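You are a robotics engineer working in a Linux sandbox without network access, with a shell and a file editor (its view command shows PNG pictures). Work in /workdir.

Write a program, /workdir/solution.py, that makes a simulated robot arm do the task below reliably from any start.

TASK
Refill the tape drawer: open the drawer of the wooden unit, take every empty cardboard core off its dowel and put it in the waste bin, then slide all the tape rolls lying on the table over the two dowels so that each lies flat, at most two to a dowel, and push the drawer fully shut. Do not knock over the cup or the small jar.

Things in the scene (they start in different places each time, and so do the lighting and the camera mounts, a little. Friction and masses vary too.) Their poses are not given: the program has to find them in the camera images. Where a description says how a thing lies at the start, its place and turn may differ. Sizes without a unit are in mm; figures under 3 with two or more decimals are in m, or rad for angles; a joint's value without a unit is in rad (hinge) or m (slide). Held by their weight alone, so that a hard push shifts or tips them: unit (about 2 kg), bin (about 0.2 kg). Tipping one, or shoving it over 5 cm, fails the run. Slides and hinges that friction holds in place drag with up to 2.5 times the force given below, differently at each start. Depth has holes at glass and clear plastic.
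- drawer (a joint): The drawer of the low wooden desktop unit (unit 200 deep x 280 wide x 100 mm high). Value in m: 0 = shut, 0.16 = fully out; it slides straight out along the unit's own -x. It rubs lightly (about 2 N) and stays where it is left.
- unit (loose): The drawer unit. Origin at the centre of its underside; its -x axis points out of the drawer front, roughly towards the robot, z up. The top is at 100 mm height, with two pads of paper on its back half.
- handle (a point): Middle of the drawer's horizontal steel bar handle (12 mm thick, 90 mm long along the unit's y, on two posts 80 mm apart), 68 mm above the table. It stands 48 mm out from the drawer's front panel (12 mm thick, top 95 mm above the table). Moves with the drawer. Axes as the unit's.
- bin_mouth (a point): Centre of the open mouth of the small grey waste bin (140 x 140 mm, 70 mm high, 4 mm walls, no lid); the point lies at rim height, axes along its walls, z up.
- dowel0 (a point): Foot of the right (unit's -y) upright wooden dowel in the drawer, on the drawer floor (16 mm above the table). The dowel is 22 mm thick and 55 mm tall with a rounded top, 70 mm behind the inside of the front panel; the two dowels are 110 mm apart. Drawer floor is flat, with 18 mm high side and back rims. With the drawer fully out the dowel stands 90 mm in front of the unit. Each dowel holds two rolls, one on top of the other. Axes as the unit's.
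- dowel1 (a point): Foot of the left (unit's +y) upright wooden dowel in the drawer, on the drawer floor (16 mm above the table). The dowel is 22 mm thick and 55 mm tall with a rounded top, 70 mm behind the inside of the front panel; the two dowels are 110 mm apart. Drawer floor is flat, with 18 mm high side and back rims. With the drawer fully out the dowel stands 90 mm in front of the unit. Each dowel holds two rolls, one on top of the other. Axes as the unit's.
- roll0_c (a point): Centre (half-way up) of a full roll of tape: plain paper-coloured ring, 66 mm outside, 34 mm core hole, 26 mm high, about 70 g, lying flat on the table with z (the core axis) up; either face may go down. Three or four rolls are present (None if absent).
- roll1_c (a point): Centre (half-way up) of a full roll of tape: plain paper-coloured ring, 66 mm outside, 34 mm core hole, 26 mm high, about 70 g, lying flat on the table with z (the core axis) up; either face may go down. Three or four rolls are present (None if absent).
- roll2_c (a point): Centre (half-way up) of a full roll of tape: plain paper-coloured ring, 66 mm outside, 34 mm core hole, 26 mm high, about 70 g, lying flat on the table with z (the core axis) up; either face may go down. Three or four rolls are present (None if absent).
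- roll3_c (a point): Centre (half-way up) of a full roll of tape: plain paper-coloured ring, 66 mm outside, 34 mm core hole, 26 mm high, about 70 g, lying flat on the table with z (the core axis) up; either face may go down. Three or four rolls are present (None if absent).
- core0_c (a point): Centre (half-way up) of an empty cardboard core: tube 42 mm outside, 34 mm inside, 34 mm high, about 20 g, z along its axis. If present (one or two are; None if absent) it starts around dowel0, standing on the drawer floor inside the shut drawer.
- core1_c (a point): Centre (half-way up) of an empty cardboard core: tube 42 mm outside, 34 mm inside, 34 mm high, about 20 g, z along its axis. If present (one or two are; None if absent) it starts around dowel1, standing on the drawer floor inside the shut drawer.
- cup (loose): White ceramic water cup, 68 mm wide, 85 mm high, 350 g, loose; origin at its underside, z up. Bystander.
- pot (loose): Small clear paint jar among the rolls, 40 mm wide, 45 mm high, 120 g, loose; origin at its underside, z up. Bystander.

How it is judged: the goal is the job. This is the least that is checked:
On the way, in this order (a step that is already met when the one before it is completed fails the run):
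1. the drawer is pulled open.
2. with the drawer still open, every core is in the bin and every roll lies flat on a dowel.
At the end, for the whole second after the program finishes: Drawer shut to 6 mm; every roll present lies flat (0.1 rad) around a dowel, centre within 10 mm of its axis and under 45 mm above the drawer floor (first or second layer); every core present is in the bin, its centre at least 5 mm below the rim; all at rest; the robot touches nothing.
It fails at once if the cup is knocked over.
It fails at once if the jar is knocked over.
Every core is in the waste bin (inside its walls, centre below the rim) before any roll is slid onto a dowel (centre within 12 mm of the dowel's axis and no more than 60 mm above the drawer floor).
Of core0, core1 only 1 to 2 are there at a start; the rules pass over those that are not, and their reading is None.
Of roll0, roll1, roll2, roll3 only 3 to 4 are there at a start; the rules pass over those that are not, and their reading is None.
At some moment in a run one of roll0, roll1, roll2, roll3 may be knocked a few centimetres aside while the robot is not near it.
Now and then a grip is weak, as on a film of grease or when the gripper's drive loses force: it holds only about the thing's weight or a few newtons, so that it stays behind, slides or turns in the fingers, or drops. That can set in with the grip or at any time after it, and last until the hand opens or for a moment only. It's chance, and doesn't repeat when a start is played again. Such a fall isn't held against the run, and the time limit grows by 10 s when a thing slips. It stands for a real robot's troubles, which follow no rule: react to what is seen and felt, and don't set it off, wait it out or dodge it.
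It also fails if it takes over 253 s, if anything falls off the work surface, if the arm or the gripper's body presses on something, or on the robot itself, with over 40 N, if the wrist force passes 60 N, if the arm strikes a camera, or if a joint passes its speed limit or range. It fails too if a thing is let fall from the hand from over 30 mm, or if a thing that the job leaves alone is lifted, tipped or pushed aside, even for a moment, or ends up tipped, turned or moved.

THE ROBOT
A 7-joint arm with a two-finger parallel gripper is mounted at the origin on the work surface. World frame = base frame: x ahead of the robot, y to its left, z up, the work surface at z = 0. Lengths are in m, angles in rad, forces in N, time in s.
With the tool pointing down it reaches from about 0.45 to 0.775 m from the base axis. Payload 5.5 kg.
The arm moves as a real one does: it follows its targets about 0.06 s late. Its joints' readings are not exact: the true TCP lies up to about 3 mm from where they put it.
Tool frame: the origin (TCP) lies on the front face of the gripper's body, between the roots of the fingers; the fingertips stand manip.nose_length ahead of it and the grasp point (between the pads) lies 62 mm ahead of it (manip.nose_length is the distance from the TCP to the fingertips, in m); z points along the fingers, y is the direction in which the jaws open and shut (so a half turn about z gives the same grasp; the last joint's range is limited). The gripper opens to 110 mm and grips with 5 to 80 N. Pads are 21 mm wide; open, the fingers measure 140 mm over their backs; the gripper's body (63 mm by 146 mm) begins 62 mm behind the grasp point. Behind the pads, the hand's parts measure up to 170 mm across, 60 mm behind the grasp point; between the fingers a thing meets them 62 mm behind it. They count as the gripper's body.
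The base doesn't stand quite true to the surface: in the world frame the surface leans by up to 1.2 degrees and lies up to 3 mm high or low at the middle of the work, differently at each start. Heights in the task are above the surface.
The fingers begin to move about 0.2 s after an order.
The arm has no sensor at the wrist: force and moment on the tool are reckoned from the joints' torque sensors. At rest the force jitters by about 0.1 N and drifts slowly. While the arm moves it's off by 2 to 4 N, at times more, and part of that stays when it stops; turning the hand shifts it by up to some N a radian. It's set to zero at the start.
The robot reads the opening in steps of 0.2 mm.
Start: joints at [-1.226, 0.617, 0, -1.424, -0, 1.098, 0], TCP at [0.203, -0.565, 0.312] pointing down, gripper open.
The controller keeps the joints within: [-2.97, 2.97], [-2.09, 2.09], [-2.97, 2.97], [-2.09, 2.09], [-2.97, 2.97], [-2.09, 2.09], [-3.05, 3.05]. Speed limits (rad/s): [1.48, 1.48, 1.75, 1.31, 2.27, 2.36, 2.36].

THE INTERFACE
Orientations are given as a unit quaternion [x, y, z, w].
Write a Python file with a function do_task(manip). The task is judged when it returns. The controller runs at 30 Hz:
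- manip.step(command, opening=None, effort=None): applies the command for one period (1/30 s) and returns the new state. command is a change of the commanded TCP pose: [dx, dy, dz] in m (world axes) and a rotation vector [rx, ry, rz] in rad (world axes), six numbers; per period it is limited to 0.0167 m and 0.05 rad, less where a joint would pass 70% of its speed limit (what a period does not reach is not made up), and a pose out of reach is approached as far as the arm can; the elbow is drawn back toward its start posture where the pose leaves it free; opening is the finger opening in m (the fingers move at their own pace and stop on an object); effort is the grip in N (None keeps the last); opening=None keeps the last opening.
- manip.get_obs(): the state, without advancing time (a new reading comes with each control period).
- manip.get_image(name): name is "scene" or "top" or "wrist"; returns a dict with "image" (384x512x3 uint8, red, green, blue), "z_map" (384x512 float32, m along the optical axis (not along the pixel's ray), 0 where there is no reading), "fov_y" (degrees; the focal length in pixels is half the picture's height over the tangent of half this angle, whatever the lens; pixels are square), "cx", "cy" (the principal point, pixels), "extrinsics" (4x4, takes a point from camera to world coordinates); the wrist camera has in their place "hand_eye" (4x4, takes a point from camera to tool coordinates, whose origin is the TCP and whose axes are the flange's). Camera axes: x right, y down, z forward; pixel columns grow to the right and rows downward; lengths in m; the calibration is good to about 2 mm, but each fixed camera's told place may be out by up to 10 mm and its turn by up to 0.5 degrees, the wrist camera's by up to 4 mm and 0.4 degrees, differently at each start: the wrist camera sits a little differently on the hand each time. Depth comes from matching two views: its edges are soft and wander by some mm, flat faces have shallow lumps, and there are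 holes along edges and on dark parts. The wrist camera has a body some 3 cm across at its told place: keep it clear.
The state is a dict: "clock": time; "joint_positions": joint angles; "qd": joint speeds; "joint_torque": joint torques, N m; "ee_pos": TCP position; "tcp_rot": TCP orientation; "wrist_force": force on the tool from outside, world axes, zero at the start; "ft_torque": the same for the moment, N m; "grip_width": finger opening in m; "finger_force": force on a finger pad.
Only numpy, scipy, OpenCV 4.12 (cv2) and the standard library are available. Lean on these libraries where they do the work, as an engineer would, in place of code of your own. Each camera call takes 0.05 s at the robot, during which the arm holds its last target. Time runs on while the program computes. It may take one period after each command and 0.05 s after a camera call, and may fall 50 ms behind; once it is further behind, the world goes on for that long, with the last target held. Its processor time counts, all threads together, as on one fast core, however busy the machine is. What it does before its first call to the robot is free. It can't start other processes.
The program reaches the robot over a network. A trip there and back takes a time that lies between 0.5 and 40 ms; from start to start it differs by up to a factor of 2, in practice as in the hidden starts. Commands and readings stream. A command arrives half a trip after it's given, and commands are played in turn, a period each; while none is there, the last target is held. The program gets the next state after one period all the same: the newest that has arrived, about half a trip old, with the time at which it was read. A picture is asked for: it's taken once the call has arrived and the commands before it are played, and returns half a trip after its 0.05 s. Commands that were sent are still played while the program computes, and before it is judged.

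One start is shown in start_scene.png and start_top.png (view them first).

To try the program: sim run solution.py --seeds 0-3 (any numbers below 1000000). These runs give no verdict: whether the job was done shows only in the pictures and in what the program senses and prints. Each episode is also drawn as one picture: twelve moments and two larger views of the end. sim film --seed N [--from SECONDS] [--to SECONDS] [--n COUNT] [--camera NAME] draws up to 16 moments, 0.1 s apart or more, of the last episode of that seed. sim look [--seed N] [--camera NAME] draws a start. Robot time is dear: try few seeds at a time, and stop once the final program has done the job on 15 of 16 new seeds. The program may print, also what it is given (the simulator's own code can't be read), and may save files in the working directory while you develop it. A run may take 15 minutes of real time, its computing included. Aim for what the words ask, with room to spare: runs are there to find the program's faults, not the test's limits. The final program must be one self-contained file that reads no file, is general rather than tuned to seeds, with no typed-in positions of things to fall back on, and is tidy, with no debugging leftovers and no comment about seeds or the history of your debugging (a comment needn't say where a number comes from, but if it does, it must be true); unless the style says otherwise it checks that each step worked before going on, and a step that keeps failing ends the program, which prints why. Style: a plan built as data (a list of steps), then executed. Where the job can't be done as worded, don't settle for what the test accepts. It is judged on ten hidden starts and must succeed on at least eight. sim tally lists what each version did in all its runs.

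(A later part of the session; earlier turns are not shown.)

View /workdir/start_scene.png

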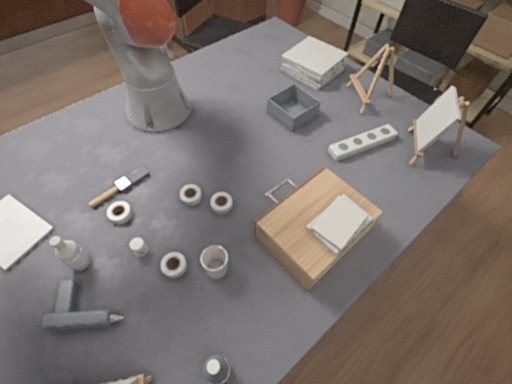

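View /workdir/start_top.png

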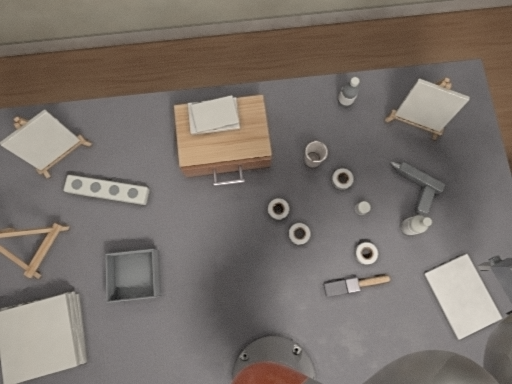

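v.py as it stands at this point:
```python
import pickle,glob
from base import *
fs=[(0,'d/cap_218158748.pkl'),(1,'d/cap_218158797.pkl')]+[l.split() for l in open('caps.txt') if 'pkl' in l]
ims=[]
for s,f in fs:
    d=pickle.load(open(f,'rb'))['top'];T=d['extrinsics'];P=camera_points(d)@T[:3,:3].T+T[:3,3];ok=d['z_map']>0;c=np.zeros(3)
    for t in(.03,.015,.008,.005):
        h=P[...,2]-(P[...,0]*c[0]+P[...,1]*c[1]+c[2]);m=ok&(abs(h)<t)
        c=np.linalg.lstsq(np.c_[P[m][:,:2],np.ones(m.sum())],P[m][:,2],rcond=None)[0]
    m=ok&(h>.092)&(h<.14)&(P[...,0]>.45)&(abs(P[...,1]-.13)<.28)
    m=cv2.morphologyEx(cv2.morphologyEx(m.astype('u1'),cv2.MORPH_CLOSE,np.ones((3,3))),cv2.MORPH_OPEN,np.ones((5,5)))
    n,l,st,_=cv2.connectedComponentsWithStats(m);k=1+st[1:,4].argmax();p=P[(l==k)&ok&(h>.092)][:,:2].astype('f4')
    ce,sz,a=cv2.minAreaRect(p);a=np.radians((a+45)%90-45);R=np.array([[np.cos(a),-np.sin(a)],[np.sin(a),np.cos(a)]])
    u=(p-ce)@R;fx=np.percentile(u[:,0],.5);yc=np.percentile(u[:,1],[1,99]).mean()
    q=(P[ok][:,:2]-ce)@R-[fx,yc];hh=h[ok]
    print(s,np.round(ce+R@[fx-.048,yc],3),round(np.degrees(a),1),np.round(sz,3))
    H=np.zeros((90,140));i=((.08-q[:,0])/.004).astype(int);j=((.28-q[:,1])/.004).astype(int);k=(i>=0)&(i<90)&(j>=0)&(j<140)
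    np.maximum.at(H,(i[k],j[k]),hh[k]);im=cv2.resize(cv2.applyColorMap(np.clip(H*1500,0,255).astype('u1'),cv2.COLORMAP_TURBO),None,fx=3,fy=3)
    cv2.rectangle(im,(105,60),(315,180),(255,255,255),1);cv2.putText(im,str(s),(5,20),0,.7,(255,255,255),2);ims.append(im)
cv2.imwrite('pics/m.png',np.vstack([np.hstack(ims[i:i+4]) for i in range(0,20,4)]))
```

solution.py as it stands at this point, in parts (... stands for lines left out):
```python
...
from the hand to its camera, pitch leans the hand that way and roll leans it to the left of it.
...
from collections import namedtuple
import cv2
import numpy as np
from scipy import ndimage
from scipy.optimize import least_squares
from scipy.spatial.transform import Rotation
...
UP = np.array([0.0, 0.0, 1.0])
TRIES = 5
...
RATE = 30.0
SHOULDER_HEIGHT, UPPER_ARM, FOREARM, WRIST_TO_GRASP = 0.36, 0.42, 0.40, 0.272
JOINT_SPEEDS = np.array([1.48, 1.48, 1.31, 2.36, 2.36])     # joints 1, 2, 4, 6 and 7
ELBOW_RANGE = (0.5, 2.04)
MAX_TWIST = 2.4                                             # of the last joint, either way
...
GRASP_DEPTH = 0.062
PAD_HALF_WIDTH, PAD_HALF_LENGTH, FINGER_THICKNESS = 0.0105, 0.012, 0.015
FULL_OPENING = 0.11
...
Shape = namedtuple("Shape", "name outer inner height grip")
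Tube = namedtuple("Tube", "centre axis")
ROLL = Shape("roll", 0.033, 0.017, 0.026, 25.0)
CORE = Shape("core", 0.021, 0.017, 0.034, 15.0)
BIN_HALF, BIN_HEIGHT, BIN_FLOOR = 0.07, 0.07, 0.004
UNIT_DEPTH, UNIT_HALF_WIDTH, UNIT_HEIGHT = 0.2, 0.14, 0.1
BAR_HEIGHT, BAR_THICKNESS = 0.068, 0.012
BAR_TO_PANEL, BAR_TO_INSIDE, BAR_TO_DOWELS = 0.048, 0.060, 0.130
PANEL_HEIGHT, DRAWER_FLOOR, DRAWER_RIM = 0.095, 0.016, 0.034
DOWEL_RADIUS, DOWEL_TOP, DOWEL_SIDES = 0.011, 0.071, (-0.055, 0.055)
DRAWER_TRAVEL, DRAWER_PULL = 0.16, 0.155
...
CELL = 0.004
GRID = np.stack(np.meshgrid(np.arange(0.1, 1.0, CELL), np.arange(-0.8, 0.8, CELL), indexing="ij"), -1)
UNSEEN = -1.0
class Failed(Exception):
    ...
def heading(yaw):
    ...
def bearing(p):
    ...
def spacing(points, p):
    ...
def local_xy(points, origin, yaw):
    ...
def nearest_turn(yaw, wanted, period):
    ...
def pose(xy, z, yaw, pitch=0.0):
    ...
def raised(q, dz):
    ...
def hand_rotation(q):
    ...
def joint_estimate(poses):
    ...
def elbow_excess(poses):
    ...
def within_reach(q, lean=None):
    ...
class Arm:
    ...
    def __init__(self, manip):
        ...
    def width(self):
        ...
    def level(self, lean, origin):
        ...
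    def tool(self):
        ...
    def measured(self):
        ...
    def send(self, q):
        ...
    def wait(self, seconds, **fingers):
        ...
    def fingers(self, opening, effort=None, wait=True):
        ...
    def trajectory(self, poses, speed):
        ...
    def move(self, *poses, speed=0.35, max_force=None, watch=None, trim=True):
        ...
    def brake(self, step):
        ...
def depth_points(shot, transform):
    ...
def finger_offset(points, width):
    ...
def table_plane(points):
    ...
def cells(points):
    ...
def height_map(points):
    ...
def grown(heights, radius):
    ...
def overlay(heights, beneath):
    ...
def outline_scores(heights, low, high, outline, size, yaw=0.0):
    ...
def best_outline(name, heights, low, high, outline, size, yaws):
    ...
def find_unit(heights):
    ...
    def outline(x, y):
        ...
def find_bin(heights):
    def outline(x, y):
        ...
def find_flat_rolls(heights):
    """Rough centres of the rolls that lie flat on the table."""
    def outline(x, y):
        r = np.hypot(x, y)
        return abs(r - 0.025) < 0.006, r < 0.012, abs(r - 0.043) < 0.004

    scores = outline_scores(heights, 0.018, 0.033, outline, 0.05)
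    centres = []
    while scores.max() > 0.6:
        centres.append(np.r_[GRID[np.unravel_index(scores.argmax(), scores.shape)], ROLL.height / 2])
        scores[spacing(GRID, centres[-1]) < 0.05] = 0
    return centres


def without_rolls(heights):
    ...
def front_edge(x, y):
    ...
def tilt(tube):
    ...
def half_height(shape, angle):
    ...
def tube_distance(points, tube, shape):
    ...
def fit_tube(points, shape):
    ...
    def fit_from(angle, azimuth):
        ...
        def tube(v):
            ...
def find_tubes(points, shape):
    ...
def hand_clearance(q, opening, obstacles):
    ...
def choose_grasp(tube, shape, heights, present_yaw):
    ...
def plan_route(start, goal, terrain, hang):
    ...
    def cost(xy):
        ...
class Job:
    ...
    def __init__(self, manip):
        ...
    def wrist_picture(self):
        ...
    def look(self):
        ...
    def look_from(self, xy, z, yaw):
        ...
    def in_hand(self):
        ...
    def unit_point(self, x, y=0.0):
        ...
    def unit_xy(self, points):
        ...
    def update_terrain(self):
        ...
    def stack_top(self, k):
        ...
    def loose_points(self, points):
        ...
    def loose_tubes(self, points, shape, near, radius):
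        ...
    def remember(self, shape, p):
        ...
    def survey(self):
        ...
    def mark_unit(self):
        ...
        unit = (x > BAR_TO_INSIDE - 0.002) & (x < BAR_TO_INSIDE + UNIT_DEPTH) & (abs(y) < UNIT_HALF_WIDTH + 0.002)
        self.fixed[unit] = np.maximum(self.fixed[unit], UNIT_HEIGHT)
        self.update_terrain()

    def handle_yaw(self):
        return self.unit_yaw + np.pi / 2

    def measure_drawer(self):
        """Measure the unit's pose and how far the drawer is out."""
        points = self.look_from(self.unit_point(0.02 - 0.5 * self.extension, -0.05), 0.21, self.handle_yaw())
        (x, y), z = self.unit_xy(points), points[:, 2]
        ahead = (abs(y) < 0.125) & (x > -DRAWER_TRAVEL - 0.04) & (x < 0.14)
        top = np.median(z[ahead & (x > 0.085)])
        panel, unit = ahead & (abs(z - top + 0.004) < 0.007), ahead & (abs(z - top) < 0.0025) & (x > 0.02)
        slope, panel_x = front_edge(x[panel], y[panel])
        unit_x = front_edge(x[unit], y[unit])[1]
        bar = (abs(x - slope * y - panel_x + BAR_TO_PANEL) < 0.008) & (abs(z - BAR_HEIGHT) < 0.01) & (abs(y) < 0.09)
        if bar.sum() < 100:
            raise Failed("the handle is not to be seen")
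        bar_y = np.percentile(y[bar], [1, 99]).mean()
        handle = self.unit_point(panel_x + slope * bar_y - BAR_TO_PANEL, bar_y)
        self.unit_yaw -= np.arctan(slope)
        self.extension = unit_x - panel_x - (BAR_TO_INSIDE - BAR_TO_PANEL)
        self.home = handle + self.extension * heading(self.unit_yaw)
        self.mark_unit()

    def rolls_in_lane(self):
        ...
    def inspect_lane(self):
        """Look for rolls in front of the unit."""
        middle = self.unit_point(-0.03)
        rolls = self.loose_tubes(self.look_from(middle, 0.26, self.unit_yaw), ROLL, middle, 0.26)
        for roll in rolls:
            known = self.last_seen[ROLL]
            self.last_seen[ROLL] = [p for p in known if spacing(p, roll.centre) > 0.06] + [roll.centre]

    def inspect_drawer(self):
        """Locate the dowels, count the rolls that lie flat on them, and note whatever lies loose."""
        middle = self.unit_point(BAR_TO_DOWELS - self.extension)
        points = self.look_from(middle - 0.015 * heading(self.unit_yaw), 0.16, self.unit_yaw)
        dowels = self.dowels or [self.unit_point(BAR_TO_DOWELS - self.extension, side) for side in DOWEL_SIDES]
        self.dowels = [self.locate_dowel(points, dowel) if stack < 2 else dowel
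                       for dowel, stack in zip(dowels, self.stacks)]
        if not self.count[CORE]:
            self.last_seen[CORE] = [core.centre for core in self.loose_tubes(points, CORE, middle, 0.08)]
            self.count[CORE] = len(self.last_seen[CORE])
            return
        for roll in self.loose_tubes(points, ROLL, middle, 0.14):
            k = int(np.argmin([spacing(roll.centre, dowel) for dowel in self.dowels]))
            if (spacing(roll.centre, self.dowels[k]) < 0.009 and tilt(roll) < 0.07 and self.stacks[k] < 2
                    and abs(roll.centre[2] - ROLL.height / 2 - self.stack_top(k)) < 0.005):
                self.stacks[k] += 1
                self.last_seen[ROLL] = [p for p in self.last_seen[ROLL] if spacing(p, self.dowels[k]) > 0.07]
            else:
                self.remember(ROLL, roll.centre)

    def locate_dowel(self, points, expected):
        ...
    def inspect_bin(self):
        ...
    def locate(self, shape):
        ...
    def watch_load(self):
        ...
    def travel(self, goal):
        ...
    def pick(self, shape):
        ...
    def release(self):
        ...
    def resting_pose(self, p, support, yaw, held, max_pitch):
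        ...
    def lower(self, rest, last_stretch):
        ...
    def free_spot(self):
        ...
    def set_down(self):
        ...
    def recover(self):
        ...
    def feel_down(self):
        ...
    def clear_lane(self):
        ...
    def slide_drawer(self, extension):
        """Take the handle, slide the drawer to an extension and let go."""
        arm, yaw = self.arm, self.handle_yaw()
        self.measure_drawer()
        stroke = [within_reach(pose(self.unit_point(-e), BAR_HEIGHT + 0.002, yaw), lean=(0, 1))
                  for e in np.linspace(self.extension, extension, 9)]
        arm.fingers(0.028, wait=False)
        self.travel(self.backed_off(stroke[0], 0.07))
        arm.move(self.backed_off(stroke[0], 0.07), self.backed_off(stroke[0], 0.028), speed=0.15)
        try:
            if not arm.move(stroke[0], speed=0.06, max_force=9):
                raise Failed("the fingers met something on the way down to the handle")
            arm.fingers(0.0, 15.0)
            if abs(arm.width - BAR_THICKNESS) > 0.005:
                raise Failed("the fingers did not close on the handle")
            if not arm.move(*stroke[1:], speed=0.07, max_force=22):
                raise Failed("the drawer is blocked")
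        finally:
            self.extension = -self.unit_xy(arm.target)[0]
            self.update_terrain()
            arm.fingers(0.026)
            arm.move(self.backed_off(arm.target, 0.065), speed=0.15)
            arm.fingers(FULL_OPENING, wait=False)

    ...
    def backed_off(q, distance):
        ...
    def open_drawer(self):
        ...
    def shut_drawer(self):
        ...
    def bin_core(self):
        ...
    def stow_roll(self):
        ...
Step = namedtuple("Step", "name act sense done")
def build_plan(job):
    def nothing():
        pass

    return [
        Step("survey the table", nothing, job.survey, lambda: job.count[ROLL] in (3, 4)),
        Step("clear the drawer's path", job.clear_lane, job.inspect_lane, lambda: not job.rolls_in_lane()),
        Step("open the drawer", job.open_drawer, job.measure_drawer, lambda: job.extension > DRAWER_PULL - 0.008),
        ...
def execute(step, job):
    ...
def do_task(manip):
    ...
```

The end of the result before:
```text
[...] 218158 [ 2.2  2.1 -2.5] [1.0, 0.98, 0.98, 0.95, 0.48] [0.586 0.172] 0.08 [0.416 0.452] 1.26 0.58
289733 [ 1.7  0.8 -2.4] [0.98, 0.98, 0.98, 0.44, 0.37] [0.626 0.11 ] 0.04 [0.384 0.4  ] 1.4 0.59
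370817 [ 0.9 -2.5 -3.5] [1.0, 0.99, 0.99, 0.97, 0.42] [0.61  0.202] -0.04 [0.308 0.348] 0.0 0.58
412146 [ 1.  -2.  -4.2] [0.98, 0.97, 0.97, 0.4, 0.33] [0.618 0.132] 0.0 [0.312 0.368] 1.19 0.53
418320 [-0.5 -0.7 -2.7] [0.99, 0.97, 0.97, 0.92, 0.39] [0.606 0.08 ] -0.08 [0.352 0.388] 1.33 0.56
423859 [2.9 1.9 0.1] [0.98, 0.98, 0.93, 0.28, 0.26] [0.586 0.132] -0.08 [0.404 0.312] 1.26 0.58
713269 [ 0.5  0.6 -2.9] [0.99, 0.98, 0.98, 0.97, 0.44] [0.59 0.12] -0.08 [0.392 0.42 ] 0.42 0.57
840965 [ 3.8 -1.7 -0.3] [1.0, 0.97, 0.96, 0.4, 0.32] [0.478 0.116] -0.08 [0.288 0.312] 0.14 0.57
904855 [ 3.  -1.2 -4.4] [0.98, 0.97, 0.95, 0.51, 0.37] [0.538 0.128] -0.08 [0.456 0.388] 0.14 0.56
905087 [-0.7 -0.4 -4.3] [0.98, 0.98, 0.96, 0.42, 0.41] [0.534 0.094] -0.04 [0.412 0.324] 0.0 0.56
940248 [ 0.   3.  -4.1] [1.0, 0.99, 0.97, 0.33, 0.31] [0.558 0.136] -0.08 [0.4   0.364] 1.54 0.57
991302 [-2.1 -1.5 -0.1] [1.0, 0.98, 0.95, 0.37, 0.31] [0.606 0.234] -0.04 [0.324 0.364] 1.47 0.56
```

```bash
cd /workdir; sed -i 's/scores.max() > 0.6:/scores.max() > 0.68:/' solution.py; cat > dbg.py <<'E'

def _wrap(name,show):
    f=getattr(Job,name)
    def g(self,*a):
        r=f(self,*a); print('     .%6.1f'%self.arm.obs['clock'],name,show(self,r)); return r
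    setattr(Job,name,g)
_m=lambda v:np.round(np.array(v)*1000,1).tolist()
_wrap('survey',lambda s,r:(_m(s.camera_offset),_m(s.last_seen[ROLL]),_m(s.bin)))
_wrap('measure_drawer',lambda s,r:(_m(s.home[:2]),_m(s.unit_yaw),_m(s.extension)))
_wrap('inspect_drawer',lambda s,r:(_m(s.dowels),s.stacks,_m(s.last_seen[CORE])))
_wrap('in_hand',lambda s,r:(_m(r[0]),_m(r[1]),_m(s.arm.width)))
_wrap('locate',lambda s,r:(_m(r[0].centre),_m(tilt(r[0]))))
_cg=choose_grasp
def choose_grasp(t,s,h,y):
    q,o=_cg(t,s,h,y); u=t.centre[2]-half_height(s,tilt(t));a=(spacing(GRID,t.centre)<.15)&(h>u+.006)
    print('        grasp',_m(q),o,'gap',_m(hand_clearance(q,o,np.c_[GRID[a],h[a]])));return q,o
E
cat > go.sh <<'E'
cat solution.py dbg.py rec.py > t.py; sim run t.py --seeds $1
E
rm d/run*; time sh go.sh 2
```

```text
seed 2: ran (92.5 s, 0.88 s of it while the program computed)
  peaks (forces smoothed over 0.04 s; joint_speed as a share of its limit): {'wrist_N': 9.75, 'joint_speed': 0.63}
  printed:
       0.0 s  survey the table
         .   5.0 survey ([3.5, -1.0, -1.399999976158142], [[336.0, -352.0, 13.0], [460.0, -104.0, 13.0], [540.0, -164.0, 13.0], [596.0, -276.0, 13.0]], [372.0, 436.0, 0.0])
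       5.0 s  open the drawer
         .   6.9 measure_drawer ([491.5, 97.5], -74.0, -0.1)
         .  14.7 measure_drawer ([490.6, 97.9], -68.9, 153.1)
      14.7 s  find the dowels and cores
         .  16.4 inspect_drawer ([[462.0, 45.3, 72.5], [470.0, 154.1, 72.1]], [0, 0], [[469.2, 154.8, 31.6]])
      16.4 s  bin core 1
         .  17.2 locate ([469.9, 154.2, 31.9], 12.8)
            grasp [469.9, 154.2, 35.9, 17.0, 0.0, 0.0] 0.062 gap 11.7
         .  23.4 in_hand ([3.4, -0.1, 6.5], -5.6, 40.8)
      27.3 s  stow roll 1
         .  30.1 locate ([339.2, -348.5, 11.1], 4.1)
            grasp [339.2, -348.5, 15.1, -698.9, 0.0, 0.0] 0.08600000000000001 gap 22.6
         .  36.3 in_hand ([-0.4, -0.1, 4.1], -2.2, 64.9)
         .  40.5 inspect_drawer ([[462.3, 45.3, 72.7], [469.9, 153.9, 72.1]], [1, 0], [])
      40.5 s  stow roll 2
         .  41.5 locate ([460.2, -104.9, 11.8], 1.9)
            grasp [460.2, -104.9, 15.8, -224.2, 0.0, 0.0] 0.08600000000000001 gap 26.1
         .  47.0 in_hand ([-0.4, -0.0, 4.0], -5.5, 64.9)
         .  51.1 inspect_drawer ([[462.2, 45.1, 72.6], [470.0, 153.9, 72.2]], [1, 1], [])
      51.1 s  stow roll 3
         .  52.5 locate ([542.5, -161.1, 12.1], 4.6)
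            grasp [542.5, -161.1, 16.1, -588.7, 0.0, 0.0] 0.08600000000000001 gap 16.8
         .  58.1 in_hand ([-0.3, -0.2, 4.1], -2.6, 63.9)
         .  61.6 inspect_drawer ([[462.3, 45.0, 72.7], [470.1, 154.2, 72.2]], [2, 1], [])
      61.6 s  stow roll 4
         .  63.4 locate ([562.4, -237.7, 12.4], 1.7)
            grasp [562.4, -237.7, 16.4, 300.1, 0.0, 0.0] 0.08600000000000001 gap 11.3
      67.2 s    the roll slipped from the fingers
         .  69.6 inspect_drawer ([[462.3, 45.0, 72.7], [470.1, 154.4, 72.1]], [2, 1], [])
      69.6 s  stow roll 4
         .  71.2 locate ([562.7, -237.5, 12.1], 5.3)
            grasp [562.7, -237.5, 16.1, 300.6, 0.0, 0.0] 0.08600000000000001 gap 11.4
         .  78.0 in_hand ([-0.3, -0.2, 4.1], 0.0, 64.9)
         .  81.5 inspect_drawer ([[462.3, 45.0, 72.7], [470.2, 154.3, 72.0]], [2, 2], [])
      81.5 s  shut the drawer
         .  83.2 measure_drawer ([490.6, 97.9], -69.8, 153.2)
         .  91.0 measure_drawer ([491.3, 98.8], -77.7, 0.2)
    Done: 1 core(s) in the bin, rolls on the dowels [2, 2], drawer 0.2 mm from shut.
    saved d/run_973333.pkl
seed 2 drawn, picture: /workdir/pics/film_23_2.png
1 run

real	1m56.262s
user	0m0.035s
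sys	0m0.004s
```

View /workdir/pics/film_23_2.png

```bash
cd /workdir; cat > sh.py <<'E'
import pickle,sys,cv2,numpy as np
S,L=pickle.load(open(f'd/run_{sys.argv[1]}.pkl','rb'));a,b=float(sys.argv[2]),float(sys.argv[3])
I=[]
for n,d,o in S:
    if a<=o['clock']<=b:
        im=d['image'][...,::-1].copy();cv2.putText(im,'%.1f'%o['clock'],(5,370),0,.8,(0,255,255),2);I.append(im)
I=I[:12]
while len(I)%3:I.append(I[0]*0)
cv2.imwrite('pics/m.png',np.vstack([np.hstack(I[i:i+3]) for i in range(0,len(I),3)]))
if len(sys.argv)>4:
    for o in L[::2]:
        if float(sys.argv[4])<=o['clock']<=float(sys.argv[5]):print('%.2f'%o['clock'],(o['ee_pos']*1000).round(1),o['wrist_force'].round(1),round(o['grip_width']*1000,1),round(o['finger_force'],1))
print('q4 max',max(abs(o['joint_positions'][3]) for o in L),'q7',max(abs(o['joint_positions'][6]) for o in L),'q6',max(abs(o['joint_positions'][5]) for o in L))
E
python3 sh.py 973333 14 41 65.5 67.4
```

View /workdir/pics/m.png

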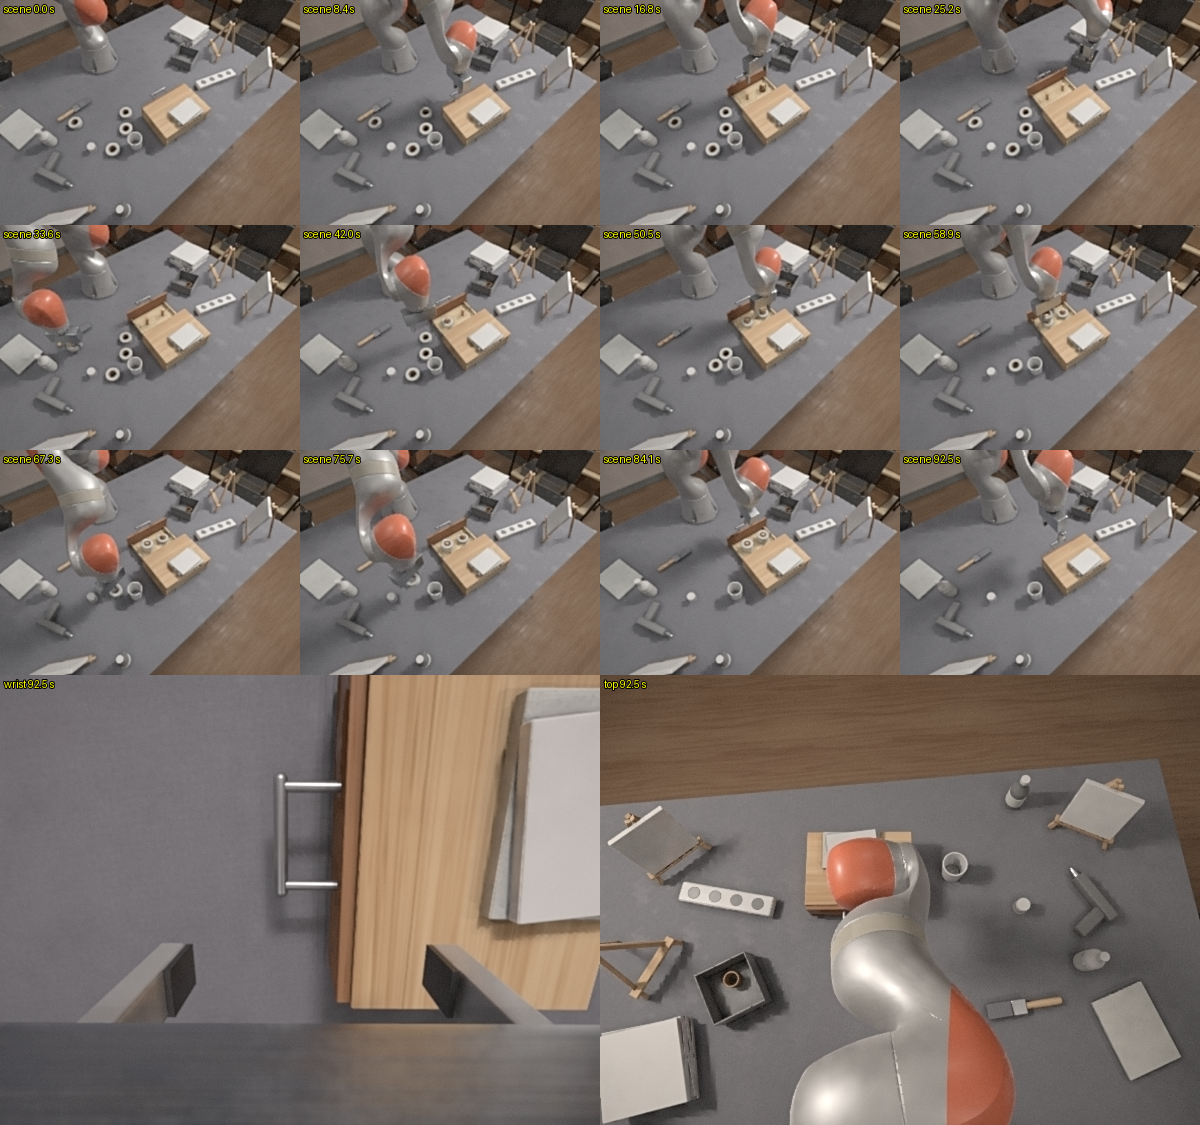

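```text
65.56 [ 563.6 -239.    91. ] [-0.9  0.2  0.6] 86.0 0.0
65.62 [ 563.6 -239.    85.7] [-1.   1.2  0.1] 86.0 0.0
65.69 [ 563.6 -238.9   80.6] [-0.2  1.4 -0.8] 86.0 0.0
65.76 [ 563.5 -238.8   76.6] [-0.8  1.1 -1.5] 86.0 0.0
65.83 [ 563.5 -238.8   74.3] [-1.2  1.2 -1.6] 86.0 0.0
65.89 [ 563.5 -238.8   73.5] [-1.2  1.4 -1.1] 86.0 0.0
65.96 [ 563.6 -238.8   73.4] [-1.   1.4 -0.8] 86.0 0.0
66.03 [ 563.6 -238.8   73.4] [-0.9  1.5 -0.8] 86.0 0.0
66.09 [ 563.6 -238.8   73.5] [-0.8  1.7 -1. ] 86.0 0.0
66.16 [ 563.6 -238.8   73.5] [-0.7  1.7 -0.9] 86.0 0.0
66.22 [ 563.6 -238.8   73.5] [-1.1  1.5 -1. ] 86.0 0.0
66.29 [ 563.6 -238.8   73.5] [-0.9  1.6 -0.9] 74.4 0.0
66.36 [ 563.6 -238.8   73.5] [-0.8  1.5 -0.7] 65.2 25.0
66.42 [ 563.6 -238.8   73.5] [-1.1  1.3 -0.8] 65.2 25.0
66.49 [ 563.6 -238.9   73.5] [-1.   1.5 -1. ] 65.2 25.0
66.56 [ 563.6 -238.8   73.6] [-1.   1.6 -1.8] 65.7 6.7
66.62 [ 563.5 -238.8   74.3] [-0.6  1.6 -2.8] 66.1 5.3
66.69 [ 563.5 -238.8   76.6] [-0.8  2.  -3.5] 65.9 5.2
66.76 [ 563.5 -238.9   80.6] [-1.   1.8 -2.8] 65.7 5.2
66.83 [ 563.5 -239.    85.7] [-0.7  2.  -2.4] 65.6 5.2
66.89 [ 563.5 -239.    91. ] [-1.   1.2 -2.6] 65.2 5.2
66.96 [ 563.6 -239.1   96.4] [-0.8  2.2 -1.1] 63.1 3.8
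67.03 [ 563.6 -239.2  101.4] [-1.5  2.  -0.4] 18.1 0.0
67.09 [ 563.7 -239.3  105. ] [-1.1  2.1 -0.4] 4.5 0.0
67.16 [ 563.7 -239.3  106.3] [-0.7  1.7 -0.8] 1.2 0.0
67.22 [ 563.6 -239.2  106.4] [-0.5  1.8 -1.5] 0.5 0.0
67.29 [ 563.6 -239.2  106.4] [-0.5  1.6 -1.5] 0.5 0.0
67.36 [ 563.6 -239.2  106.3] [-0.4  1.8 -1.3] 0.5 0.0
q4 max 2.042418760217512 q7 1.407276727473834 q6 1.1570850292789403
```

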